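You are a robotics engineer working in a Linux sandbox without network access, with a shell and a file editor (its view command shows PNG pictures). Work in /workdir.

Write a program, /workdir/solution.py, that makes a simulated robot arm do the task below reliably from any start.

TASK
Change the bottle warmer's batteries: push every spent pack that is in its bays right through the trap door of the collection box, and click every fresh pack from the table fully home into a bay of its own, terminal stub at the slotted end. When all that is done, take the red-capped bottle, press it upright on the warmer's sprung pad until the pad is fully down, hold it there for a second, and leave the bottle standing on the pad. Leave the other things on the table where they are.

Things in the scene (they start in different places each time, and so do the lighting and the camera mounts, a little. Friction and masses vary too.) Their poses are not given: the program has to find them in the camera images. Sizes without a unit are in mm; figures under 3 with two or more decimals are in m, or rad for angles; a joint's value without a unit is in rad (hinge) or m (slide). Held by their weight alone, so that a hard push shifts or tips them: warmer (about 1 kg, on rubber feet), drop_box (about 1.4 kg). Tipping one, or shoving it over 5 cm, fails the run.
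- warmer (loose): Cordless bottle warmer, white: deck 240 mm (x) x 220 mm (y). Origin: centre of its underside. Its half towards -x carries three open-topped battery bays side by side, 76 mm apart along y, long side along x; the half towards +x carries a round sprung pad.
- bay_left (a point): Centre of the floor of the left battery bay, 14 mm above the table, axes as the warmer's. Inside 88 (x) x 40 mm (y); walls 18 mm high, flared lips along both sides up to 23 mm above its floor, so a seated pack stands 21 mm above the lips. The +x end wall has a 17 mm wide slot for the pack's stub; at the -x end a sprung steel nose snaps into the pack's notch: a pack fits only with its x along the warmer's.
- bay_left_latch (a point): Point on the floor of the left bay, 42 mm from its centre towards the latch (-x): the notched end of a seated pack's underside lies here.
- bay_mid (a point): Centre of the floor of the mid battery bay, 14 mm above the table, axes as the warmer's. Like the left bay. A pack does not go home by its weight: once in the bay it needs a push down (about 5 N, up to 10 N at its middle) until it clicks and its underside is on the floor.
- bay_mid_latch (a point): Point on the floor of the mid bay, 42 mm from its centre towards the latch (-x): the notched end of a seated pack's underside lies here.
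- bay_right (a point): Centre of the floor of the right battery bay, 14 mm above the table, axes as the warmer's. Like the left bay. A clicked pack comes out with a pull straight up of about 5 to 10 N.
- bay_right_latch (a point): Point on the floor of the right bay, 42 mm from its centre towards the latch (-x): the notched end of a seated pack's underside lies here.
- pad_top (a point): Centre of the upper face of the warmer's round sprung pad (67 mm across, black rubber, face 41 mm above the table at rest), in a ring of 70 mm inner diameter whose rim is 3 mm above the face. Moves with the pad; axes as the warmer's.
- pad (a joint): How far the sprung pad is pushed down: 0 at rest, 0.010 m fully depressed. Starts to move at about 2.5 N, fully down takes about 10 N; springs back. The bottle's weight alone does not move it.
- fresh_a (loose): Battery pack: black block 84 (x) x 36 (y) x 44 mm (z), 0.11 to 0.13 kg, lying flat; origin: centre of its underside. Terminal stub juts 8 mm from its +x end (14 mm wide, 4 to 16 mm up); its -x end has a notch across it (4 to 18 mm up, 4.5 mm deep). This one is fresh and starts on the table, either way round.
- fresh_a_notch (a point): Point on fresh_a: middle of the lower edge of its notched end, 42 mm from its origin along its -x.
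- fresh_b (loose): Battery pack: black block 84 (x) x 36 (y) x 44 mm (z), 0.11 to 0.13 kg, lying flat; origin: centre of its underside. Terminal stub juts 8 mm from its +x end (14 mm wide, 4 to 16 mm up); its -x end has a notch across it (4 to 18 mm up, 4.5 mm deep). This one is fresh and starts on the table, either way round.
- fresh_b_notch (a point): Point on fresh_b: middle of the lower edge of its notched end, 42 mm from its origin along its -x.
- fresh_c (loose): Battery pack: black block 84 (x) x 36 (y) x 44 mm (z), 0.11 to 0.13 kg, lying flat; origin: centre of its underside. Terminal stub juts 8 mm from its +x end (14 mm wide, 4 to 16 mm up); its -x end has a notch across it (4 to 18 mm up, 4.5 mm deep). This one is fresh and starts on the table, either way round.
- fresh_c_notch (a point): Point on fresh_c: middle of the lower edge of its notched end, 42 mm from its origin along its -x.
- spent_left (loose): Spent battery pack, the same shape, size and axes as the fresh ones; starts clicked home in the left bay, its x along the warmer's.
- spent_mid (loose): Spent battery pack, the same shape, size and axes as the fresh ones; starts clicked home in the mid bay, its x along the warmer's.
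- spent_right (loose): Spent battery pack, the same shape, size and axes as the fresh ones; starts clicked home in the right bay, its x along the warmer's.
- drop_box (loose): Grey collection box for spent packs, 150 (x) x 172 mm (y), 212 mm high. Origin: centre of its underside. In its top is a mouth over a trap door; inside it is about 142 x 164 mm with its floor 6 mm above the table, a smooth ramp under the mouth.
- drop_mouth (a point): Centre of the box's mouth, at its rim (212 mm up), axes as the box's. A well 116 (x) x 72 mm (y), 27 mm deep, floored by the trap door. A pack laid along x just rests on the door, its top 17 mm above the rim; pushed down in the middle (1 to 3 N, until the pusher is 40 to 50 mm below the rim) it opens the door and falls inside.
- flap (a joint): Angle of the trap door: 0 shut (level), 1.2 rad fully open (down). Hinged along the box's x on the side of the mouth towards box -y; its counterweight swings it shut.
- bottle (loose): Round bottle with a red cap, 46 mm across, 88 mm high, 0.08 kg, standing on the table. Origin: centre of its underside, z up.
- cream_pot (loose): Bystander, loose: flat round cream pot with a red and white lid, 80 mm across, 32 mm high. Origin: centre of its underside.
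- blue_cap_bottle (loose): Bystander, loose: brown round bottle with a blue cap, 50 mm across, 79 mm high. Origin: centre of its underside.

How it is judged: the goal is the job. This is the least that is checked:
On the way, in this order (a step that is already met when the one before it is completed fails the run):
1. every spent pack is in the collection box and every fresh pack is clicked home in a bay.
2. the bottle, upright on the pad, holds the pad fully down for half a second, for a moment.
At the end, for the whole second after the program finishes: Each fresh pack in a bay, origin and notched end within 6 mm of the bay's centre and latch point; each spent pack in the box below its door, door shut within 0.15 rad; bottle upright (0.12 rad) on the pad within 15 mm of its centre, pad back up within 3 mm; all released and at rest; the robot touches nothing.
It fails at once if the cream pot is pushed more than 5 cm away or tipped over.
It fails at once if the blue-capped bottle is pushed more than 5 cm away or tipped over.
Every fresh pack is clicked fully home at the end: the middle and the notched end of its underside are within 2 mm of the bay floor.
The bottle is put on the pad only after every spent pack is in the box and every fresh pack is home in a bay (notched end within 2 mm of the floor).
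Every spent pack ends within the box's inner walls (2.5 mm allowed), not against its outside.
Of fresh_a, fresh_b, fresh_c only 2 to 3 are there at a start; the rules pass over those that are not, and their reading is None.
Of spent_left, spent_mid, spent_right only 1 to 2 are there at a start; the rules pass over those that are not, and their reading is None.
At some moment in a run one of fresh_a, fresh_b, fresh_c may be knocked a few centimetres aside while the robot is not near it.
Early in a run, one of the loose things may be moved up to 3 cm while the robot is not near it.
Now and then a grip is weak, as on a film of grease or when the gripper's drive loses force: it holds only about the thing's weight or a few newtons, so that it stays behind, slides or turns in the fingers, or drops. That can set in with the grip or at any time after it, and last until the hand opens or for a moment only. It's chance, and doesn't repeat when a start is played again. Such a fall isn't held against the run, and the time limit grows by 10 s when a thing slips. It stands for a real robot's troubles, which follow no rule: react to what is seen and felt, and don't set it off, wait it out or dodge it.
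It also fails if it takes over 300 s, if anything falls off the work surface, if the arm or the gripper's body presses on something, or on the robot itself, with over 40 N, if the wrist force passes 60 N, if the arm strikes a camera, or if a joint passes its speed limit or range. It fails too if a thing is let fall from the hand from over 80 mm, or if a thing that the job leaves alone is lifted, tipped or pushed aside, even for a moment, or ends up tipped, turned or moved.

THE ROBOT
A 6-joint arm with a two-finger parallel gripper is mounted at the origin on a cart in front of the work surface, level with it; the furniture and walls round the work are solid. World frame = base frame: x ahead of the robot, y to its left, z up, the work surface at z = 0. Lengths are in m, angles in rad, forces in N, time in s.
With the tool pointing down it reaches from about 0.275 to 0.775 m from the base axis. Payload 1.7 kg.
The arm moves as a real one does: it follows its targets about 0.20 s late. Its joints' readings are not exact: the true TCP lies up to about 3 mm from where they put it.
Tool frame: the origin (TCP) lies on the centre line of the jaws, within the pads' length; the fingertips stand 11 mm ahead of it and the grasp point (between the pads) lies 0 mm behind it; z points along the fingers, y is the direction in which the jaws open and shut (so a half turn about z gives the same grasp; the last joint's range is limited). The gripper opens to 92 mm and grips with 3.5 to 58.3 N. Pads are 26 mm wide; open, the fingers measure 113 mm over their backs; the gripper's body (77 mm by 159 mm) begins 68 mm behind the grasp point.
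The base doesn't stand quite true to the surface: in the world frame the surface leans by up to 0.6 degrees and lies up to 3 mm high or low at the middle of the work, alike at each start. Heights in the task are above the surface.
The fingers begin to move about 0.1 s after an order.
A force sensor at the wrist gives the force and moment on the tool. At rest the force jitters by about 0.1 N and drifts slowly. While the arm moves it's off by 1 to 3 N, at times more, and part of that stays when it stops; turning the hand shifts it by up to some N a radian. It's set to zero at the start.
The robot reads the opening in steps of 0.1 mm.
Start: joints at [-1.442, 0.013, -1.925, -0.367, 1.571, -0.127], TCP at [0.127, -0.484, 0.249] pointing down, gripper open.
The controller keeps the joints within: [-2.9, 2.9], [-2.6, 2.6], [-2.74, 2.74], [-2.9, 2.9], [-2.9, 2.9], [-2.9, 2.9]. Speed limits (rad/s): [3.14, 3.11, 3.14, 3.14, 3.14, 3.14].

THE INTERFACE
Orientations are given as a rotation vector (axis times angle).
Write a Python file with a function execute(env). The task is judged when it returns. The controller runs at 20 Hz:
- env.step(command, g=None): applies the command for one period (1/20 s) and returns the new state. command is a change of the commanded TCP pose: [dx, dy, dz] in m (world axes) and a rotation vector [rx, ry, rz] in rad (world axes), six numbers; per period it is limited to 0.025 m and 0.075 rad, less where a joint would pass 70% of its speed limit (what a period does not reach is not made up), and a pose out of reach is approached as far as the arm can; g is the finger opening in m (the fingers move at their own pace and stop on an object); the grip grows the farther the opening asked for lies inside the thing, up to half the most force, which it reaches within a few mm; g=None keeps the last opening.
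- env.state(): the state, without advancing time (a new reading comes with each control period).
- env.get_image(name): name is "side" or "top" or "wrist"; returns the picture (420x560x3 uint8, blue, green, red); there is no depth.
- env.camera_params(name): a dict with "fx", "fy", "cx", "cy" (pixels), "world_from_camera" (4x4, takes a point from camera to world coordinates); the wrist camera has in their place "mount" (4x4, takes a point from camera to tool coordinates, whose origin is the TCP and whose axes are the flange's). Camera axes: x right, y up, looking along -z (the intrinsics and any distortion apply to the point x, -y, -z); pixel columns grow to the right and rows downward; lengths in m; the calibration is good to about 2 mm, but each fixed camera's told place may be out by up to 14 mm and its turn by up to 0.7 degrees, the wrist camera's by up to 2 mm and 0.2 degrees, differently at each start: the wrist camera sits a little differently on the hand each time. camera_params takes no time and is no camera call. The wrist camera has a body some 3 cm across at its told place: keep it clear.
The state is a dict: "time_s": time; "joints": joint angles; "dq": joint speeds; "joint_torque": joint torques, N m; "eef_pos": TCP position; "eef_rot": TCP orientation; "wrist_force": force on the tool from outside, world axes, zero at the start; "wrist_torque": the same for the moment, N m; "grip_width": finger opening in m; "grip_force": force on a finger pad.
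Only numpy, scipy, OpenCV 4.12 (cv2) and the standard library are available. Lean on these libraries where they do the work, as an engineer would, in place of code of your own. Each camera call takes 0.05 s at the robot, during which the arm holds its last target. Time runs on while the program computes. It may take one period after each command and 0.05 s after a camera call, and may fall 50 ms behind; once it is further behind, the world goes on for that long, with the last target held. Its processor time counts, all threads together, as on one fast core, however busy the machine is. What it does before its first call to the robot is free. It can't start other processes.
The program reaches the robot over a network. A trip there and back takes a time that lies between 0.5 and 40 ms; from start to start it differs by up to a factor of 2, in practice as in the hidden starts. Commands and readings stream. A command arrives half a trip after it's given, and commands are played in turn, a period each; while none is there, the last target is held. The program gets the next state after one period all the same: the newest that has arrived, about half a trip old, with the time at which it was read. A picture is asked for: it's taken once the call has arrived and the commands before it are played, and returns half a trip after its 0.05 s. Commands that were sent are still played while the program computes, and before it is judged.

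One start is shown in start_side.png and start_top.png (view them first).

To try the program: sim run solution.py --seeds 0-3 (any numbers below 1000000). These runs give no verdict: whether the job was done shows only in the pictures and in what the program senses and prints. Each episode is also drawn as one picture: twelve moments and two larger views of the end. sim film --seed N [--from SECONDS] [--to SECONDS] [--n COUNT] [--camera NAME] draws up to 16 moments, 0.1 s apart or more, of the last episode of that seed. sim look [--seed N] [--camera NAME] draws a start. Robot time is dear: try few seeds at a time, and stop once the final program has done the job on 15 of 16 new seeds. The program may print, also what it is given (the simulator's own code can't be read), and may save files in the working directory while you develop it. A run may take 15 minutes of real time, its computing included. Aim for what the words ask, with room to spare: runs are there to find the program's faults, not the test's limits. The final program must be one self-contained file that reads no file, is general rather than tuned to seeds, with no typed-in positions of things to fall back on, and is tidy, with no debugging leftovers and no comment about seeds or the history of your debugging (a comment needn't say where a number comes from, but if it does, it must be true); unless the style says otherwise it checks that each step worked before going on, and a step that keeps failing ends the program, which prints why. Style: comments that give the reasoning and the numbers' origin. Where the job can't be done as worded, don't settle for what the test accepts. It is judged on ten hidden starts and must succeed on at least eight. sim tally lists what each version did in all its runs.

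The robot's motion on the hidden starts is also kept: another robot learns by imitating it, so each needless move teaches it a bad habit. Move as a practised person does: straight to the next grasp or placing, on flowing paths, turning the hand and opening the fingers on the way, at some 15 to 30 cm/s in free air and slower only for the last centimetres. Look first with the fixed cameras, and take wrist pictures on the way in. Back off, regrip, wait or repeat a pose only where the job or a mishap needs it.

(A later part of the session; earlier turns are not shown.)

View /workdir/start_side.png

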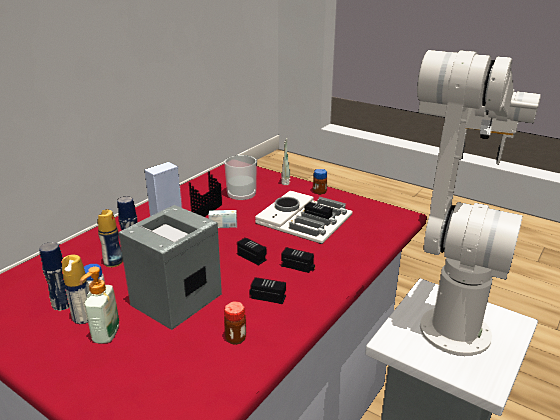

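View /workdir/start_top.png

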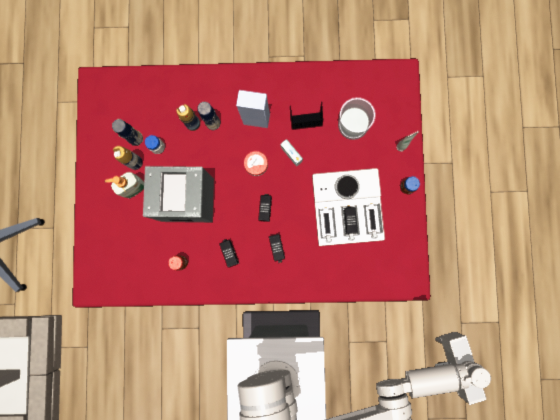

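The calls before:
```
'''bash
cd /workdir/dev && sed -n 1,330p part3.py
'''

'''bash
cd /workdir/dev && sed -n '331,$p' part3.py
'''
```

```text


# ================================================================ the job
SPENT, FRESH, BOTTLE = 'spent pack', 'fresh pack', 'bottle'
CARRY = 0.080           # underside of whatever travels: 22 mm above a seated pack
MARGIN = 0.022          # the same room over the box and the bottle
LEANS = (0.0, -0.2, -0.38, 0.2, 0.38)     # of the hand, where it has no room to stand upright
OPEN, SLACK = 0.092, 0.022      # the full opening, and the usual one beyond a thing's width
TRIES = 6
# Points on the hand in the tool frame: body, camera and wrist.
HAND = np.vstack([block((-0.039, 0, 0.039), (-0.08, -0.04, 0, 0.04, 0.08), (-0.068, -0.11, -0.15)),
                  block((0.05, 0.082), (-0.015, 0.015), (-0.135, -0.165)),
                  block((-0.05, 0.05), (-0.05, 0.05), (-0.2, -0.25, -0.3))])


@dataclass(eq=False)
class Thing:
    """A pack or the bottle."""
    kind: str
    pose: np.ndarray
    lost: bool = False      # it fell, and its pose is no more than a guess
    askew: bool = False     # it fell, and does not lie flat on the table

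    @property
    def size(self):
        return np.array([BOTTLE_WIDTH, BOTTLE_WIDTH, BOTTLE_HEIGHT]) if self.kind == BOTTLE else PACK

    @property
    def body(self):
        return BOTTLE_BODY if self.kind == BOTTLE else np.vstack([PACK_BODY, PACK_STUB])

    @property
    def centre(self):
        return apply(self.pose, (0, 0, self.size[2] / 2))

    @property
    def upright(self):
        return self.pose[2, 2] > 0.8

    def lying(self):
        """A frame under the thing as it lies, z up and x along its longer side, and its size in it."""
        up = int(np.argmax(np.abs(self.pose[2, :3])))
        along, across = sorted({0, 1, 2} - {up}, key=lambda k: -self.size[k])
        x, z = self.pose[:3, along], self.pose[:3, up] * np.sign(self.pose[2, up])
        if self.kind == BOTTLE and up != 2:     # round: it has no face to lie on
            along, across, up, x = 2, 0, 1, self.pose[:3, 2]
            z = np.cross(x, np.cross((0, 0, 1), x))
            z /= np.linalg.norm(z)
        F = pose(*self.centre - z * self.size[up] / 2)
        F[:3, :3] = np.c_[x, np.cross(z, x), z]
        return F, self.size[[along, across, up]]

    def grasp(self, near, lean=0.0):
        """The q that takes it from above by a pair of its sides, with the yaw nearest to `near`."""
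        F, size = self.lying()
        grasps = [hand_at(F @ pose(z=size[2] + TIP, yaw=k * np.pi / 2, roll=np.pi), near) for k in range(4)]
        q = min(grasps, key=lambda q: abs(q[3] - near))
        if self.kind == BOTTLE and self.upright:
            q[3] = near
        if abs(q[4]) < 0.04:
            q[4] = 0.0
        if self.askew:              # how it lies is only roughly known: straight down to its middle
            return np.r_[self.centre + (0, 0, 0.006), q[3], lean]
        if self.kind == BOTTLE:     # by its cap, or below its axis if it has fallen over
            depth = 0.019 if self.upright else 0.032
        elif self.endwise(q):       # clear of the stub, however it lies
            depth = 0.015 if self.upright else 0.009
        else:                       # leaves the tips 6 mm above the bay's lips when it is home
            depth = 0.015
        q[:3] -= F[:3, 2] * depth
        # Leaning dips a corner of the 26 mm wide pads; keep that corner at the same depth.
        return q + (0, 0, 0.013 * np.sin(abs(lean)) - TIP * (1 - np.cos(lean)), 0, lean)

    def endwise(self, q):
        F, size = self.lying()
        return size[0] > 0.08 and abs(tool(q)[:3, 1] @ F[:3, 0]) > 0.7

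    def width(self, q):
        """Its size between the jaws at q."""
        F, size = self.lying()
        return size[np.argmax(np.abs(tool(q)[:3, 1] @ F[:3, :3]))]

    def outline(self, view, T, step, on_table):
        return (bottle_model if self.kind == BOTTLE else pack_model)(view, T, step, on_table)


class Job:
    def __init__(self, env):
        self.arm = Arm(env)
        view = self.arm.fixed_view()
        fits = (*find_warmer_and_box(view), find_bottle(view))
        for name, fit in zip(('warmer', 'box', 'bottle'), fits):
            if not (fit and fit.good(16, 0.5)):
                raise Mishap(f'the top camera does not find the {name}')
        self.warmer, self.bottle = fits[0].pose, Thing(BOTTLE, fits[2].pose)
        self.box = box_right_way_round(self.arm.fixed_view('side'), fits[1].pose)
        self.bays = [Thing(SPENT, self.bay(i)) if bay_is_filled(view, self.warmer, i) else None for i in range(3)]
        fresh = [Thing(FRESH, T) for T in find_packs(view, self.warmer, self.box)]
        self.todo = [pack for pack in self.bays if pack] + fresh
        self.say(f'{len(self.todo) - len(fresh)} spent and {len(fresh)} fresh packs')
        if not 2 <= len(fresh) <= 3:
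            raise Mishap('there should be two or three fresh packs')
        self.held = None        # pose of the thing in the hand, in the tool frame
        self.door_clear, self.box_measured = True, False
        self.warmer_heights, self.top_error, self.parked = [], np.zeros(3), self.arm.goal

        # Everything else that stands on the table, in case something has to be set down.
        self.first_view, self.table = view, table_mask(view)
        clutter = opened(self.table & ((view.planes[GREY] > 0.7) | (view.planes[WARM] > 0)), 3)
        for T, corners in [(self.warmer, block((-0.13, 0.13), (-0.12, 0.12), (0, 0.06))), (self.box, BOX_BODY * 1.1),
                           (self.bottle.pose, BOTTLE_BODY * 1.3)] + [(pack.pose, PACK_BODY * 1.4) for pack in fresh]:
            view.paint(clutter, T, corners, 0)
        self.clutter = cv2.dilate(clutter, np.ones((11, 11), np.uint8))

    def say(self, text):
        print(f"{self.arm.state['time_s']:5.1f} s  {text}")

    def bay(self, i):
        return self.warmer @ pose(BAY_X, BAY_Y[i], BAY_FLOOR)

    def on_table(self, point):
        return outside(self.warmer, WARMER, point) > 0 and outside(self.box, BOX, point) > 0

    def level(self, point):
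        """The table's height at a point; it leans, as the heights of the warmer and the box show."""
        a, b = self.warmer[:3, 3], self.box[:3, 3]
        share = (point[:2] - a[:2]) @ (b - a)[:2] / gap(a, b) ** 2
        return a[2] + np.clip(share, 0, 1) * (b[2] - a[2])

    def others(self, thing):
        return [other for other in {*self.todo, *self.bays, self.bottle} if other and other is not thing]

    def heights(self, points, thing):
        """How high everything but `thing` stands within 15 mm of each point."""
        # The bystanders within reach are under 90 mm high; the cans and bottles behind are taller.
        tall = np.where(np.hypot(points[:, 0], points[:, 1]) < REACH[1], 0.09, 0.26)
        height = tall * self.first_view.sample(self.clutter, points * (1, 1, 0))
        solids = [(self.box, BOX), (self.warmer, (*WARMER, 0.028))] + [other.lying() for other in self.others(thing)]
        for T, size in solids:
            height = np.maximum(height, (outside(T, size, points) < 0.015) * (T[2, 3] + size[2]))
        return height

    def crowding(self, q, thing):
        """How many points of the hand at q come close to something other than `thing`."""
        finger = min(thing.width(q) + SLACK, OPEN) / 2 + 0.003
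        points = apply(tool(q), np.vstack([HAND, block((-0.01, 0.01), (-finger, finger), (TIP, -0.03))]))
        return int(np.sum(points[:, 2] < self.heights(points, thing) + 0.008))

    def room_for(self, q, thing):
        return self.crowding(q, thing) == 0

    def free_spots(self, thing):
        """Points on bare table with 70 mm of room all round, the nearest to the thing first."""
        grid = block(*[np.arange(-0.65, 0.66, 0.025)] * 2, [0.0])
        grid = grid[np.abs(np.hypot(grid[:, 0], grid[:, 1]) - 0.5) < 0.17]
        grid[:, 2] = [self.level(spot) for spot in grid]
        round_it = np.vstack([circle(0, 0, 0, radius)[::2] for radius in (0.02, 0.055)])
        points = (grid[:, None] + round_it).reshape(-1, 3)
        inland = cv2.erode(self.table.astype(np.uint8), np.ones((15, 15), np.uint8))
        bare = (self.heights(points, thing) == 0) & (outside(self.box, BOX, points) > 0.06) & (self.first_view.sample(inland, points) > 0)
        return sorted(grid[bare.reshape(len(grid), -1).all(1)], key=lambda spot: gap(spot, thing.centre))

    # ------------------------------------------------------------ looking
    def survey(self):
        """A top picture while the fingers work: has anything been knocked, is the trap door clear?"""
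        view = self.arm.fixed_view()
        # The wrist camera has just measured the warmer, which shows how far the top camera errs.
        T, _ = view.search([(DECK, self.warmer)], 0.036)
        fit = view.fit(DECK, T, (X, Y), (4, 4))
        if fit.good(60, 0.4):
            self.top_error = self.warmer[:3, 3] - fit.pose[:3, 3]
        view.shift(self.top_error)
        loose = [pack for pack in self.todo if pack.kind == FRESH and self.on_table(pack.centre)]
        found = list(find_packs(view, self.warmer, self.box))
        gaps = np.array([[gap(pack.centre, T[:, 3]) for T in found] for pack in loose]).reshape(len(loose), len(found))
        for i, j in zip(*linear_sum_assignment(gaps)):
            if gaps[i, j] < 0.09:
                loose[i].pose = found[j]
        bottle = find_bottle(view)
        if bottle and bottle.good(20) and gap(bottle.pose[:, 3], self.bottle.centre) < 0.09:
            self.bottle.pose = bottle.pose
        box, _ = view.search([(box_model(view, self.box), self.box)], 0.045)
        fit = view.fit(box_model(view, box), box, (X, Y, YAW), (3, 2))
        if fit.good(60):
            self.see_door(view, fit.pose)
            if not self.box_measured or gap(fit.pose[:, 3], self.box[:, 3]) > 0.015:
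                self.box = fit.pose

    def see_door(self, view, box):
        """Shut and clear, the white door shows no black: no pack and no gap."""
        door = apply(box, block(np.linspace(-0.04, 0.04, 12), np.linspace(-0.018, 0.018, 7), [DOOR_Z]))
        lid = apply(box, block(np.linspace(-0.04, 0.04, 12), (-0.06, 0.06), [BOX[2]]))
        door, lid = (view.sample(view.planes[BRIGHT], p)[view.sample(view.clear, p) > 0] for p in (door, lid))
        self.door_clear = len(door) > 20 and len(lid) > 0 and np.mean(door < 0.4 * np.median(lid)) < 0.1
        dbg('door',0,self.door_clear,np.percentile(door,10),np.median(lid))

    def see_warmer(self, view, rough):
        model = warmer_model([i for i in range(3) if not self.bays[i]])
        T = self.warmer
        if rough:
            T, _ = view.search([(model[::2], turned(T, a)) for a in (-0.1, -0.05, 0, 0.05, 0.1)], 0.051)
            T = view.fit(model, T, (X, Y, YAW), (8, 5)).pose
        fit = view.fit(model, T, (X, Y, Z, YAW), (4, 3, 2))
        dbg('warmer',rough,fit)
        if not fit.good(22, 0.5):
            return False
        # Its height never changes, so every picture adds to one estimate of it.
        self.warmer_heights.append(fit.pose[2, 3])
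        T = pose(z=np.median(self.warmer_heights) - fit.pose[2, 3]) @ fit.pose
        fit = view.fit(model, T, (X, Y, YAW), (4, 4))
        for pack in filter(None, self.bays):
            pack.pose = fit.pose @ np.linalg.inv(self.warmer) @ pack.pose
        self.warmer = fit.pose
        return True

    def see_box(self, view, rough):
        T = self.box
        if rough:
            T, _ = view.search([(box_model(view, U), U) for U in (turned(T, a) for a in (-0.08, 0, 0.08))], 0.052, 0.004)
        fit = view.fit(box_model(view, T), T, (X, Y, Z, YAW), (10, 6, 4))
        dbg('box',rough,fit)
        if fit.good(20, 0.5):
            self.box, self.box_measured = fit.pose, True
        return fit.good(20, 0.5)

    @staticmethod
    def see_stripes(view, T):
        """Fit an upright pack near T by its stripes, allowing for a pitch and a slide along itself."""
        axes, top = T[:3, :3], apply(T, (0, 0, PACK[2]))
        fit = view.fit(STRIPES, T, (X, Y, Z, YAW), (6, 4, 3, 2, 2), axes)
        start = fit.pose
        if fit.misfit > 0.25:       # it has moved or turned by more than a fit can follow
            poses = [swung(T, axes[:, 1] * a, top) for a in np.arange(-0.6, 0.61, 0.1)]
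            start, _ = view.search([(STRIPES, U) for U in poses], 0.015, 0.0015, axes.T[[X, Z]])
            start = view.fit(STRIPES, start, (X, Y, Z, PITCH, YAW), (6, 5, 4, 3), axes).pose
        pitched = view.fit(STRIPES, start, (X, Y, Z, PITCH, YAW), (2, 2, 2), axes)
        # A shadow across a stripe can pass for 2 degrees of pitch, but only a true pitch fits much better.
        dbg('pitch',0,np.degrees(axes[:, 0] @ pitched.pose[:3, 2]).round(1),fit.hits,fit.seen,round(fit.misfit,2),round(pitched.misfit,2))
        if pitched.misfit < 0.7 * fit.misfit:
            fit = pitched
        return fit if fit.good(60, 0.78) else None      # one stripe off, three quarters would still match

    def see_thing(self, view, thing, rough, span=0.056):
        """Refine the pose of a pack or the bottle that is about to be picked up."""
        if thing in self.bays:
            return self.see_warmer(view, rough)
        T, on_table = thing.pose, self.on_table(thing.centre)
        striped = thing.kind != BOTTLE and thing.upright
        if striped and not on_table and not thing.askew:
            fit = self.see_stripes(view, T)
            dbg('in bay',rough,fit)
            thing.pose = fit.pose if fit else T
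            return bool(fit)
        if on_table:
            T = pose(z=self.level(thing.centre) - thing.lying()[0][2, 3]) @ T
        round_ = thing.kind == BOTTLE and thing.upright
        free = (X, Y) if round_ else (X, Y, YAW)
        if thing.askew:     # its outline is blurred by the parts it lies on: take what the picture gives
            fit = view.fit(thing.outline(view, T, 0.003, False), T, (X, Y, YAW), (8, 6, 5))
            dbg('askew',rough,fit)
            thing.pose = fit.pose if fit.good(25, 0.6) else T
            return True
        if rough:
            poses = [swung(T, (0, 0, a), thing.centre) for a in ([0] if round_ else np.arange(-0.6, 0.61, 0.15))]
            T, _ = view.search([(thing.outline(view, U, 0.008, on_table), U) for U in poses], span, 0.004)
        fit = view.fit(thing.outline(view, T, 0.003, on_table), T, free, (8, 6, 5))
        if striped and on_table:
            T = view.fit(STRIPES, fit.pose, (X, Y, Z, YAW), (3, 3, 2, 2)).pose
            ends = [view.fit(pack_model(view, U, 0.001), U, (X, Y), (3,)) for U in (T, turned(T, np.pi))]
            stripes = view.fit(STRIPES, T, (X, Y, Z), (2,))
            dbg('pack',rough,fit,stripes,*ends)
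            if not stripes.good(40):
                return False
            fit.pose = turned(T, np.pi) if ends[1].score > ends[0].score else T
        else: dbg(thing.kind,rough,fit)
        if fit.good(25, 0.5):
            thing.pose = fit.pose
            return True
        return False

    def see_held(self, view, thing):
        """Measure how a pack sits in the fingers, and keep the thing out of the other fits."""
        fit = thing.kind != BOTTLE and thing.upright and self.see_stripes(view, view.tool @ self.held)
        if fit:
            self.held = np.linalg.inv(view.tool) @ fit.pose
            dbg('held',0,Fit(pose(roll=np.pi)@self.held,fit.hits,fit.seen,0))
        view.paint(view.clear, view.tool @ self.held, thing.body * (1.1, 1.1, 1), 0)
        return bool(fit)

    # ------------------------------------------------------------ moving
    def travel(self, q, thing=None):
        """Plan the shortest way to q that keeps the hand, and the thing in it, over everything."""
        arm, hang = self.arm, TIP + 0.004
        if arm.gripped:
            hang = max(hang, arm.goal[2] - apply(tool(arm.goal) @ self.held, thing.body)[:, 2].min())
        start = arm.goal
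        start[2] = max(start[2], CARRY - 0.01 + hang)
        if start[2] > arm.goal[2]:
            arm.line(start, RISE)
        s = np.linspace(0, 1, 41)
        path = start + s[:, None] * (q - start)
        # Within 60 mm of the box the fingers or their load may be over it, within 110 mm the hand's
        # body. A path that only brushes a corner of the box bends round it.
        to_box = outside(self.box, BOX, path[:, :3])
        bend = int(to_box.argmin())
        if 0 < to_box[bend] < 0.1 and min(to_box[[0, -1]]) > max(0.06, to_box[bend] + 0.01):
            corner = min(apply(self.box, BOX_BODY), key=lambda point: gap(point, path[bend]))
            away = (path[bend] - np.r_[corner, 0, 0])[:2] * (0.115 / to_box[bend] - 1)
            path[:, :2] += np.outer(np.interp(s, (0, s[bend], 1), (0, 1, 0)), away)
            to_box = outside(self.box, BOX, path[:, :3])
        else:
            bend = 0
        floor = np.select([to_box < 0.06, to_box < 0.11], [BOX[2] + hang + MARGIN, BOX[2] - 0.068 + MARGIN], 0)
        if thing is not self.bottle:
            near = np.linalg.norm(path[:, :2] - self.bottle.centre[:2], axis=1) < 0.08
            floor = np.maximum(floor, near * (BOTTLE_HEIGHT + hang + MARGIN))
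        path[1:-1, 2] = np.maximum(path[:, 2], floor)[1:-1]
        # A string pulled taut over that profile is its convex hull.
        taut = sorted(ConvexHull(np.vstack([np.c_[s, path[:, 2]], (0.5, -1)])).vertices)[:-1]
        path[:, 2] = np.interp(s, s[taut], path[taut, 2])
        for i in sorted({*taut, bend})[1:]:
            arm.line(path[i], CRUISE)

    def approach(self, thing, target, see, hover, gate, opening=None):
        """Fly in towards target(), correcting it from wrist pictures, as far as `gate` short of it.

        The path bends down at `hover` short of it. see(view, rough) updates what target() rests on.
        """
        arm = self.arm
        if gap(arm.goal, backed(target(), gate)) > 0.025 or abs(arm.goal[3] - target()[3]) > 0.4:
```

```text
            self.travel(backed(target(), hover), thing)
            # This stretch lasts 0.6 s: time for the arm to catch up, and for the last picture.
            arm.line(backed(target(), gate), (hover - gate) / 0.6)
        else:
            arm.line(backed(target(), gate), DESCENT)
        if opening:     # the fingers stay as they are until they are out of the box's mouth
            arm.run(lambda: arm.position[2] > BOX[2] + 0.02 or outside(self.box, BOX, arm.position) > 0)
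            arm.opening = opening

        def within(distance, angle):
            now = hand_at(arm.measured(), arm.goal[3])
            return (gap(now, arm.goal) < distance and now[2] < arm.goal[2] + 0.1 + distance / 2
                    and np.linalg.norm((now - arm.goal)[3:]) < angle)

        arm.run(lambda: within(0.06, 0.4))
        seen = see(arm.look(), True)
        arm.steer(backed(target(), gate))
        arm.run(lambda: arm.busy < 3 and within(0.008, 0.08))
        for _ in range(3):
            seen = see(arm.look(), not seen)
            change = backed(target(), gate) - arm.goal
            dbg('change',0,change*1e3)
            if not wrist_can(target()):
                raise Mishap('the wrist does not turn that far')
            arm.steer(arm.goal + change)
            if seen and np.hypot(*change[:2]) < 0.005 and np.linalg.norm(change[3:]) < 0.06:
                return
            arm.run()
        raise NotSeen('the wrist camera does not find what it is heading for')

    def grip(self, thing, q, width):
        """From the gate, go down round the thing and close on it."""
        arm = self.arm
        arm.line(q, 0.08 if self.room_for(q, thing) and not thing.askew and abs(q[4]) < 0.4 else 0.025)
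        if arm.descend(9.0, lag=0.05) and not thing.askew:
            arm.line(backed(q, 0.04), DESCENT)
            arm.run()
            raise NotSeen('the fingers came down on something')
        opening = arm.opening
        for _ in range(3):
            held = arm.close_on(PACK[1] if thing.askew else width)
            if abs(held - width) > (0.02 if thing.askew else 0.006) or arm.state['grip_force'] < 1:
                arm.release(opening)
                raise NotSeen('the fingers closed on nothing')
            self.held = np.linalg.inv(arm.measured()) @ thing.pose
            if abs(q[4]) < 0.4:
                self.see_held(arm.look(), thing)
            if thing in self.bays:
                self.survey()
            dbg('width',0,held,arm.state['grip_force'])
            if arm.state['grip_force'] > FIRM:
                arm.gripped, arm.trusted = held, True
                return
            self.say('the grip is weak; taking hold again')
            arm.release(opening)
            arm.wait(0.3, lambda: arm.state['grip_width'] > opening - 0.001)
        raise Mishap('the grip stays weak')

    def roomy_grasp(self, thing, yaw, leans=LEANS):
        """The grasp at this yaw, and its lean: the first that gives the hand most room."""
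        options = [(thing.grasp(yaw, lean), lean) for lean in leans]
        if self.room_for(options[0][0], thing):
            return options[0]
        return min(options, key=lambda option: self.crowding(option[0], thing) + 100 * (not wrist_can(option[0])))

    def grasps(self, thing):
        """The grasps that the wrist can make and that have most room, nearest first."""
        here = self.arm.goal[3]
        if thing.kind == BOTTLE and thing.upright:
            rounds = [here + np.arange(-8, 9) * 0.4]
        else:       # across it or, if there is no room for that, by its ends
            across = here + wrap(yaw_of(thing.lying()[0]) - here, np.pi) + np.arange(-2, 3) * np.pi
            rounds = [across, across + np.pi / 2][:1 if thing.kind == BOTTLE or thing in self.bays else 2]
        options = []
        for yaws in rounds:
            options += [(self.crowding(q, thing), q) for yaw in yaws if wrist_can(thing.grasp(yaw))
                        for q in [self.roomy_grasp(thing, yaw)[0]]]
            least = min((crowding for crowding, _ in options), default=None)
            if least == 0 or options and not self.on_table(thing.centre):
                break
        if not options:
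            raise Mishap('it is out of reach')
        return sorted((q for crowding, q in options if crowding == least), key=lambda q: abs(q[3] - here) + 3 * abs(q[4]))

    def pick(self, thing, yaw):
        width, lean = thing.width(thing.grasp(yaw)), 0.0

        def target():
            nonlocal lean       # a lean that will do is kept from picture to picture
            q, lean = self.roomy_grasp(thing, yaw, (lean, *LEANS))
            if thing.askew and outside(self.warmer, WARMER, thing.centre) < 0.01:
                q[2] = self.warmer[2, 3] + PAD_Z + 0.004 + TIP      # as deep as the pad's ring allows
            elif thing.askew and thing.centre[2] > DOOR_Z:
                q[2] = self.box[2, 3] + BOX[2] + 0.004 + TIP
            return q

        def see(view, rough):
            return self.see_thing(view, thing, rough)

        self.approach(thing, target, see, 0.09 if thing.askew else 0.08, 0.06 if thing.askew else 0.034, 0.08 if thing.askew else min(width + SLACK, OPEN))
        self.grip(thing, target(), width)

    def hand_for(self, T, held):
        """The q that brings a held thing to T, or None if the wrist does not turn that far."""
        options = (hand_at(T @ np.linalg.inv(held), near) for near in (0, -np.pi, np.pi))
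        return next(filter(wrist_can, options), None)

    # ------------------------------------------------------------ mishaps
    def set_down(self, thing, T=None):
        """Lower the held thing to the table by touch, at T or else as it is at the nearest free spot."""
        arm = self.arm
        thing.pose = tool(arm.goal) @ self.held
        if T is None:
            F, _ = thing.lying()
            options = (np.r_[spot + arm.goal[:3] - F[:3, 3], arm.goal[3:]] for spot in self.free_spots(thing))
            q = next((q for q in options if wrist_can(q) and self.room_for(q, thing)), None)
        else:
            q = self.hand_for(T, self.held)
        if q is None:
            raise Mishap('there is no room to set it down')
        self.travel(raised(q, CARRY - 0.01), thing)
        arm.line(raised(q, 0.03 if thing.askew else 0.012), DESCENT)
        arm.run()
        arm.line(raised(q, TIP + 0.004 - q[2] if thing.askew else -0.006), 0.025)
        arm.descend(4.0)
        thing.pose = arm.measured() @ self.held
        arm.release(min(arm.gripped + SLACK, OPEN))
        arm.line(backed(arm.goal, 0.06), DESCENT)
        arm.run(lambda: arm.busy == 0)
        thing.lost, thing.askew = thing.askew, False

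    def stray(self, thing):
        """A patch of the thing's colour in the top picture that nothing else accounts for.

        Returns its place and the yaws that the thing may have, or None.
        """
        view = self.arm.fixed_view()
        view.shift(self.top_error)
        bright, grey, warm = view.planes
        colour = (warm > 0) & (grey < 0.85) if thing.kind == BOTTLE else (cv2.medianBlur(bright, 3) < 105) & (grey > 0.72)
        unknown = (self.table & (self.clutter == 0)).astype(np.uint8)
        view.paint(unknown, self.box, BOX_BODY * (1.05, 1.05, 1), 0)
        view.paint(unknown, self.box, rectangle(0, 0, BOX[2], *BOX[:2]), 1)
        if thing.kind != BOTTLE:
            view.paint(unknown, self.warmer, circle(PAD_X, 0, PAD_Z, PAD_RADIUS + 0.008), 0)
        for other in self.others(thing):
            view.paint(unknown, other.pose, other.body * (1.15, 1.4, 1), 0)
        colour = colour & unknown
        # Opening clears away the bays' strips and walls; closing joins a pack across its stripes.
        colour = cv2.morphologyEx(opened(colour, 7), cv2.MORPH_CLOSE, np.ones((13, 13)))
        patches = [patch for patch in blobs(view, colour, 0.04) if patch[2] * patch[3] > 1e-3]     # a third of a pack
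        dbg('stray',0,patches)
        if not patches:
            return None
        centre, yaw, length, width = max(patches, key=lambda patch: patch[2] * patch[3])
        spread = 0.35 if length > max(0.07, 1.5 * width) else np.pi / 2
        on_lid = view.on_plane(view.project([*centre, 0.04]), BOX[2] + 0.02)[0]
        place = on_lid if outside(self.box, BOX, on_lid) == 0 else np.r_[centre, 0.04]
        return place, yaw + np.arange(-spread, spread, 0.17)

    def find(self, thing):
        """Find a thing that fell: roughly with the top camera, then how it lies with the wrist's."""
        arm = self.arm
        arm.wait(0.3)
        stray = self.stray(thing)
        if stray is None:       # the arm hides it: swing back round the base to where the arm began
            if arm.goal[1] > 0.1:
                self.travel(np.r_[0.42, 0, self.parked[2], 0, 0])
            self.travel(self.parked)
            arm.run()
            stray = self.stray(thing)
        if stray is None:
            raise Gone(f'the fallen {thing.kind} is nowhere to be seen')
        guess, yaws = stray
        thing.pose = pose(*guess - thing.centre) @ thing.pose
        arm.opening = OPEN
        # From 45 mm short of it the camera is right over it, and the fingers are out of the way.
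        height = max(guess[2] + 0.14, 0.26 * (outside(self.box, BOX, guess) < 0.15))
        radius = np.clip(np.hypot(*guess[:2]) - 0.045, 0.32, 0.70)
        heading = np.arctan2(guess[1], guess[0])
        self.travel(np.r_[radius * np.cos(heading), radius * np.sin(heading), height, heading, 0])
        arm.run()
        arm.wait(0.2)
        view = arm.look()
        for other in self.others(thing):
            if other.kind == FRESH and self.on_table(other.centre):     # the fall may have bumped it
                self.see_thing(view, other, True, 0.02)
            view.paint(view.clear, other.pose, other.body * (1.05, 1.1, 1), 0)
        if guess[2] > DOOR_Z:
            levels = [DOOR_Z, BOX[2]]
        else:
            levels = [0.0] + [0.018, 0.036, 0.054] * int(outside(self.warmer, WARMER, guess) < 0.03)
        fits = [fit for level in levels for fit in self.lying_fits(view, thing, guess, level, yaws, [0.0])]
        best = max(fits, key=lambda fit: fit.score, default=None)
        dbg('find',0,*sorted(fits,key=lambda f:-f.score)[:3])
        flat = bool(best and best.good(35, 0.75))
        if not flat:        # it may lean on something
            fits += [fit for level in levels for fit in self.lying_fits(view, thing, guess, level, yaws, [-0.7, -0.35, 0.35, 0.7])]
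            best = max(fits, key=lambda fit: fit.score, default=None)
            dbg('find tilted',0,*sorted(fits,key=lambda f:-f.score)[:3])
        if not (best and best.good(30, 0.45)):
            raise NotSeen(f'the wrist camera cannot make out the fallen {thing.kind}')
        thing.pose, thing.lost = best.pose, False
        thing.askew = not (flat and self.on_table(thing.centre) and thing.lying()[0][2, 3] < 0.01)

    def lying_fits(self, view, thing, guess, level, yaws, tilts):
        """Fits of the thing lying in each way it can, `level` above the table, near the guess."""
        on_table, size, floor = level == 0, thing.size, self.level(guess) + level
        if thing.kind == BOTTLE:
            ways = [pose(pitch=np.pi / 2), pose()]
        else:
            ways = [pose(), pose(roll=np.pi / 2), pose(pitch=-np.pi / 2), pose(roll=np.pi), pose(roll=-np.pi / 2)]
        flat = tilts == [0.0]

        def lay(way, x, y, yaw, tilt):
            turn = pose(yaw=yaw, pitch=tilt) @ way
            return pose(x, y, floor + np.abs(turn[2, :3]) @ size / 2) @ turn @ pose(z=-size[2] / 2)

        # The first three ways cover the shapes; the others differ from them only in the stub.
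        tries = list(itertools.product(ways[:3 if flat else 1], yaws, tilts))
        poses = [lay(way, *guess[:2], yaw, tilt) for way, yaw, tilt in tries]
        T, i = view.search([(thing.outline(view, U, 0.008, on_table), U) for U in poses], 0.04, 0.004)
        centre, (_, yaw, tilt) = apply(T, (0, 0, size[2] / 2)), tries[i]
        free = (X, Y, YAW) if on_table and flat else range(6)
        for way, (turn, sign) in itertools.product(ways, ((0, 1), (np.pi, -1))):
            T = lay(way, *centre[:2], yaw + turn, sign * tilt)
            T = view.fit(thing.outline(view, T, 0.004, on_table), T, (X, Y, YAW), (10, 6)).pose
            T = view.fit(thing.outline(view, T, 0.004, on_table), T, free, (6, 5, 4)).pose
            ray = centre - view.eye     # a picture tells distance poorly: slide it until it rests on the level
            T = pose(*ray * (floor - apply(T, thing.body)[:, 2].min()) / ray[2]) @ T
            model = thing.outline(view, T, 0.002, on_table)
            if thing.kind != BOTTLE and way is ways[0]:
                model = np.vstack([model, STRIPES])
            fit = view.fit(model, T, (X, Y, YAW), (5, 5) if thing.kind == BOTTLE else (4, 3))
            found = Thing(thing.kind, fit.pose)
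            if (self.on_table(found.centre) or not on_table) and self.has_its_colour(view, found):
                yield fit

    @staticmethod
    def has_its_colour(view, thing):
        """A pack is black at both ends; the bottle's cap is red, and redder than its foot."""
        if thing.kind != BOTTLE:
            points = apply(thing.pose, block((-0.03, -0.022, 0.022, 0.03), (-0.01, 0, 0.01), [PACK[2] / 2]))
            return (np.median(view.sample(view.planes[GREY], points)) > 0.75
                    and np.percentile(view.sample(view.planes[BRIGHT], points), 70) < 0.5 * view.planes[BRIGHT].max())
        cap, foot = (np.median(view.sample(view.planes[GREY], apply(thing.pose, circle(0, 0, z, 0.008))))
                     for z in (BOTTLE_HEIGHT - 0.01, 0.015))
        return cap < 0.9 and (thing.upright or cap < foot)

    def quarter_turn(self, thing):
        """Take a fallen thing with the hand leaning 45 degrees one way; set it down leaning the other."""
        arm = self.arm
        plan = self.plan_quarter_turn(thing)
        if plan is None:        # no room to lean the hand here: first move it to where there is
            yaw = self.grasps(thing)[0][3]
            F, _ = thing.lying()
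            held = np.linalg.inv(tool(thing.grasp(yaw))) @ thing.pose
            for spot, a in itertools.product(self.free_spots(thing)[::4], (0, 0.8, -0.8, 1.6, -1.6, 2.4, -2.4)):
                T = pose(*spot, yaw_of(F) + a) @ np.linalg.inv(F) @ thing.pose
                if self.hand_for(T, held) is not None and self.plan_quarter_turn(thing, T):
                    self.pick(thing, yaw)
                    return self.set_down(thing, T)
            raise Mishap('there is no room to turn it over')
        in_thing, width, T = plan

        def target():
            return hand_at(thing.pose @ in_thing, 0.0)

        self.approach(thing, target, lambda view, rough: self.see_thing(view, thing, False), 0.11, 0.05, min(width + 0.03, OPEN))
        self.grip(thing, target(), width)
        self.set_down(thing, T)
< truncated lines 272-283 >
...HEIGHT, centre + 0.008 * side + 0.003 * up
            else:                           # 12 mm in from the upper edge, which keeps the tips 4 mm off the stub
                width, high, low = (np.abs(axis @ axes) @ PACK for axis in (np.cross(up, side), side, up))
                point = centre + side * (high / 2 - 0.0085) + up * (low / 2 - 0.0085)
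            for q in (np.r_[point, wrap(heading), np.pi / 4], np.r_[point, wrap(heading + np.pi), -np.pi / 4]):
                if not (wrist_can(q) and self.room_for(q, thing) and self.room_for(backed(q, 0.05), thing)):
                    continue
                held = np.linalg.inv(tool(q)) @ start
                stood = swung(start, np.cross(side, up) * np.pi / 2, centre)
                for spot, a in itertools.product([centre] + self.free_spots(thing)[::6], (0, 0.7, -0.7, 1.4, -1.4)):
                    T = pose(*spot[:2], self.level(spot) + high / 2, a) @ pose(*-centre) @ stood
                    end = self.hand_for(T, held)
                    if end is not None and self.room_for(end, thing):
                        return np.linalg.inv(held), width, T
        return None

    def persist(self, step, thing):
        """Do a step, putting right what goes wrong on the way."""
        for attempt in range(TRIES):
            try:
                if attempt:
                    self.arm.brake()
                    self.let_go(thing)
                return step(thing)
            except Gone:
                raise
            except Mishap as mishap:
                self.say(f'{thing.kind}: {mishap}')
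                if isinstance(mishap, Dropped):
                    self.note_fall(thing)
                elif isinstance(mishap, NotSeen) and not self.arm.gripped and thing not in self.bays:
                    thing.lost = True
        self.arm.brake()
        raise Mishap(f'the {thing.kind} failed {TRIES} times')

    def note_fall(self, thing):
        arm = self.arm
        fell_from = arm.measured() @ self.held
        arm.opening = min(arm.opening + SQUEEZE + SLACK, OPEN)
        self.leave_bay(thing)
        if gap(fell_from[:, 3], thing.pose[:, 3]) > 0.015:      # or else it has most likely stayed behind
            thing.pose, thing.lost = fell_from, True

    def let_go(self, thing):
        """Free the hand after a mishap: put the thing back if it has hardly moved, or on the table."""
        arm = self.arm
        if not arm.gripped:
            return
        now = tool(arm.goal) @ self.held
        self.leave_bay(thing)
        if gap(now[:, 3], thing.pose[:, 3]) > 0.006:
            return self.set_down(thing)
        arm.line(hand_at(thing.pose @ np.linalg.inv(self.held), arm.goal[3]), 0.03)
        arm.descend(6.0)
        arm.release(min(arm.gripped + SLACK, OPEN))

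    def leave_bay(self, pack):
        self.bays = [None if other is pack else other for other in self.bays]

    def make_ready(self, thing):
        """After a fall, find the thing and get it to lie as its step needs it."""
        for _ in range(8):
            if thing.lost:
                self.find(thing)
            if thing.kind == SPENT and self.in_mouth(thing):
                return
            q = self.grasps(thing)[0]
            if thing.askew or thing.endwise(q):
                self.pick(thing, q[3])
                self.set_down(thing)
            elif thing.upright or thing.kind == SPENT and thing.lying()[1][2] < 0.05:
                return      # the box takes a pack on any of its long faces
            else:
                self.quarter_turn(thing)
        raise Mishap('it will not stand upright')

    # ------------------------------------------------------------ the steps
    def discard(self, pack):
        arm = self.arm
        try:
            self.make_ready(pack)
        except Gone:
            if outside(self.box, MOUTH, pack.centre) > 0.04:
                raise
            self.say('a spent pack fell through the door')
            return self.todo.remove(pack)
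        if not self.in_mouth(pack):
            self.pick(pack, self.grasps(pack)[0][3])
            if outside(self.warmer, WARMER, pack.centre) == 0 and not pack.askew:
                self.unlatch(pack)
            self.lay_on_door(pack)
        self.push_door(pack.lying()[1][2])
        self.leave_bay(pack)
        self.todo.remove(pack)
        self.say('pushed a spent pack through the door')

    def unlatch(self, pack):
        """Lever the notched end 10 mm up, out of the latch.

        The latch can hold more than the 8 N that lift that end of the warmer, so a straight pull
        may tip the warmer. Levered, the pack's stub end holds it down.
        """
        arm = self.arm
        start = tool(arm.goal) @ self.held
        levered = swung(start, 0.11 * start[:3, 1], apply(start, (0.052, 0, 0.004)))
        arm.line(hand_at(levered @ np.linalg.inv(self.held), arm.goal[3]), 0.014)
        arm.line(raised(arm.goal, 0.006), CAREFUL)

    def in_mouth(self, pack):
        return outside(self.box, (0.04, 0.036), pack.centre) == 0 and pack.centre[2] < BOX[2] + 0.012

    def lay_on_door(self, pack):
        arm = self.arm
        yaw = wrap(yaw_of(self.box), np.pi)

        def target():
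            q = np.r_[0, 0, 0, yaw + wrap(yaw_of(self.box) - yaw, np.pi), 0]
            body = apply(tool(q) @ self.held, PACK_BODY)
            q[:3] = apply(self.box, (0, 0, DOOR_Z + 0.001)) - (*body.mean(0)[:2], body[:, 2].min())
            return q

        def see(view, rough):
            self.leave_bay(pack)
            self.see_held(view, pack)
            return self.see_box(view, rough)

        self.approach(pack, target, see, 0.052, 0.031)
        arm.line(target(), 0.07)
        arm.descend(6.0)
        pack.pose = arm.measured() @ self.held
        arm.release(arm.gripped + 0.007)

    def push_door(self, height=PACK[2]):
        """Push the pack on the door, `height` high, through it with shut fingers.

        The fingertips do not slide on the pack, so a straight push would drag the box 24 mm
        sideways. They follow the arc on which the pack's top swings about the hinge instead.
        """
        arm = self.arm
        edge = 0.007        # the tips' edge nearest the hinge does the pushing

        def over(y, z):
            return np.r_[apply(self.box, (0, y, DOOR_Z + z + TIP)), wrap(yaw_of(self.box), np.pi), 0]

        above = over(0, height + 0.008)
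        if gap(arm.goal, above) > 0.03:
            self.travel(raised(above, 0.015))
        arm.line(above, DESCENT)
        arm.run(lambda: gap(arm.position, above) < 0.01 and arm.position[2] > above[2] - 0.005)
        arm.opening = 0.0
        arm.wait(0.6, lambda: arm.state['grip_width'] < 0.04)
        lever = MOUTH[1] / 2 - edge
        radius = np.hypot(lever, height)
        for angle in np.linspace(np.arctan2(height, lever), 0.2, 5):
            arm.line(over(radius * np.cos(angle) - lever, radius * np.sin(angle)), 0.06)
        y = radius * np.cos(0.2) - lever
        arm.line(over(y, BOX[2] - 0.040 - DOOR_Z), 0.06)
        arm.descend(8.0)
        depth = self.box[2, 3] + BOX[2] + TIP - arm.position[2]
        dbg('door depth',0,depth*1e3)
        arm.line(over(y, height), RISE)
        arm.run(lambda: arm.busy == 0)
        if depth < 0.03:
            raise Mishap('the pack does not go through the door')

    def clear_door(self, _):
        """The top camera saw black in the mouth: look closer and push again if need be."""
        arm = self.arm
        self.travel(np.r_[apply(self.box, (0, 0, BOX[2] + 0.08)), wrap(yaw_of(self.box), np.pi), 0])
        arm.run(lambda: arm.position[2] > BOX[2] + 0.02)
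        arm.opening = OPEN
        arm.run()
        arm.wait(0.3)
        view = arm.look()
        self.see_box(view, True)
        self.see_door(view, self.box)
        if not self.door_clear:
            self.push_door()
            raise Mishap('the trap door was not clear')

    def plan_bays(self):
        """Pair fresh packs with bays for the least turning of the hand: {pack: (pick yaw, bay)}.

        A pack that lies the wrong way round needs a half turn, which the wrist cannot always
        finish at the bay nearest the middle of the table.
        """
        packs = [pack for pack in self.todo if pack.kind == FRESH]
        bays = [i for i in range(3) if not (self.bays[i] and self.bays[i].kind == FRESH)]
        cost, yaws = np.full((len(packs), len(bays)), 100.0), {}
        for a, pack in enumerate(packs):
            grasps = self.grasps(pack)
            for b, i in enumerate(bays):
                yaws[a, b] = grasps[0][3]
                for q in grasps:
                    end = self.hand_for(self.bay(i), np.linalg.inv(tool(q)) @ pack.pose)
                    if end is not None:
                        effort = abs(q[3] - self.arm.goal[3]) + abs(end[3] - q[3]) + gap(q, end)
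                        if effort < cost[a, b]:
                            cost[a, b], yaws[a, b] = effort, q[3]
        return {packs[a]: (yaws[a, b], bays[b]) for a, b in zip(*linear_sum_assignment(cost))}

    def install(self, pack):
        for _ in range(2):
            self.make_ready(pack)
            yaw, planned = self.plan_bays()[pack]
            self.pick(pack, yaw)
            # The wrist camera has the last word on which end the stub is.
            empty = sorted((i for i in range(3) if not self.bays[i]), key=lambda i: i != planned)
            for i in empty:
                if self.hand_for(self.bay(i), self.held) is not None:
                    return self.seat(pack, i)
            self.say('the wrist cannot turn this pack far enough in one go')
            self.set_down(pack, pose(*self.free_spots(pack)[0], yaw_of(pack.pose) + 1.0))
        raise Mishap('it fits no bay that the wrist can reach')

    def seat(self, pack, i):
        arm = self.arm
        yaw = self.hand_for(self.bay(i), self.held)[3]

        def target():
            return hand_at(self.bay(i) @ np.linalg.inv(self.held), yaw)

        def see(view, rough):
            return all([self.see_held(view, pack), self.see_warmer(view, rough)])

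        self.approach(pack, target, see, CARRY - BAY_FLOOR, 0.034)
        home = target()
        # Slow from just above the walls, and on until 13 N: the latch gives at up to 10 N.
        arm.line(raised(home, BAY_WALL - BAY_FLOOR + 0.003), CAREFUL)
        arm.line(raised(home, -0.005), PRESS)
        pressed = arm.descend(13.0)
        dbg('press',pressed,arm.state['wrist_force'],(arm.position[2]-home[2])*1e3)
        pack.pose = arm.measured() @ self.held
        arm.stop()
        arm.release(PACK[1] + SLACK)
        fit = self.see_stripes(arm.look(), self.bay(i))
        if not fit:
            raise NotSeen('it is not in the bay')
        pack.pose = fit.pose
        ends = apply(np.linalg.inv(self.bay(i)) @ pack.pose, [(-0.042, 0, 0), (0.042, 0, 0)])
        dbg('seat',pressed,ends.ravel()*1e3)
        # Until it clicks, the latch holds the notched end up; within 3 mm it pulls the pack home.
        if abs(ends[0, 2] - ends[1, 2]) > 0.0025 or ends[:, 2].mean() > 0.003:
            raise Mishap('it has not clicked home')
        self.bays[i] = pack
        self.todo.remove(pack)
        self.survey()
        self.say('clicked a fresh pack home')

    def warm(self, bottle):
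        arm = self.arm
        self.make_ready(bottle)
        self.pick(bottle, self.grasps(bottle)[0][3])
        # The bottle is round: the hand keeps its yaw, as far as the wrist allows at the pad.
        heading = np.arctan2(self.warmer[1, 3], self.warmer[0, 3])
        yaw, pitch = np.clip(arm.goal[3], heading - 2.4, heading + 2.4), arm.goal[4]
        foot = apply(tool((0, 0, 0, yaw, pitch)), self.held[:3, 3])

        def target():
            return np.r_[apply(self.warmer, (PAD_X, 0, PAD_Z)) - foot, yaw, pitch]

        def see(view, rough):
            self.see_held(view, bottle)
            return self.see_warmer(view, rough)

        self.approach(bottle, target, see, 0.05, 0.028)
        rest = target()
        for _ in range(3):
            held_down = self.press_pad(rest)
            bottle.pose = self.warmer @ pose(PAD_X, 0, PAD_Z)
            arm.line(np.r_[rest[:2], arm.position[2] + PAD_TRAVEL, rest[3:]], CAREFUL)
            arm.run()
            arm.wait(0.15)
            arm.release(BOTTLE_WIDTH + SLACK)
            if held_down:
                break
            self.say('the bottle slid in the fingers; taking hold again')
            self.grip(bottle, rest, BOTTLE_WIDTH)
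        else:
            raise Mishap('the pad does not go down')
        arm.line(raised(rest, 0.07), DESCENT)
        arm.run()
        view = arm.look()
        cap = view.sample(view.planes[GREY], apply(bottle.pose, circle(0, 0, BOTTLE_HEIGHT, CAP_RADIUS - 0.008)))
        dbg('cap',0,np.percentile(cap,[10,50,90])*10)
        if np.mean(cap < 0.95) < 0.9:
            raise NotSeen('it does not stand on the pad')
        self.say('the bottle stands on the pad')

    def press_pad(self, rest):
        """Hold the pad down with 17 N, against the 10 N it needs, for a full second."""
        arm = self.arm
        zero = arm.push
        arm.line(rest, CAREFUL)
        arm.line(raised(rest, -PAD_TRAVEL - 0.008), PRESS)
        if not arm.descend(14.0, zero):
            return False
        steady = 0
        for _ in range(50):
            force = arm.push - zero
            steady = steady + 1 if force > 13.0 else 0
            if steady > 1.1 / DT:
                dbg('pad',0,force,(arm.position[2]-rest[2])*1e3)
                return True
            # An eighth of the error per period: the arm answers five periods late.
            arm.queue = np.array([[0, 0, np.clip((force - 17.0) / STIFFNESS / 8, -2e-4, 2e-4), 0, 0]])
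            arm.step()
        return False

    def run(self):
        """Spent and fresh packs take turns, so that the hand is never empty between box and warmer."""
        while self.todo or not self.door_clear:
            spent = [pack for pack in self.todo if pack.kind == SPENT]
            if not self.door_clear:
                self.persist(self.clear_door, Thing(SPENT, self.box))
            if spent:
                self.persist(self.discard, min(spent, key=lambda pack: gap(pack.centre, self.arm.goal)))
            ready = [pack for pack, (_, i) in self.plan_bays().items() if not self.bays[i]]
            if ready:
                self.persist(self.install, min(ready, key=lambda pack: gap(pack.centre, self.arm.goal)))
        self.persist(self.warm, self.bottle)


def dbg(name, rough, *a):
    np.set_printoptions(precision=1, suppress=True, linewidth=200)
    print('     ', name, int(rough), *[f"{f.pose[:3,3]*1e3} {Rotation.from_matrix(f.pose[:3,:3]@pose(pitch=1e-3)[:3,:3]).as_euler('ZYX',True)} {f.hits}/{f.seen}" if isinstance(f, Fit) else f for f in a])


def execute(env):
    try:
        Job(env).run()
    except Mishap as mishap:
        print(f'Stopped: {mishap}')
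```

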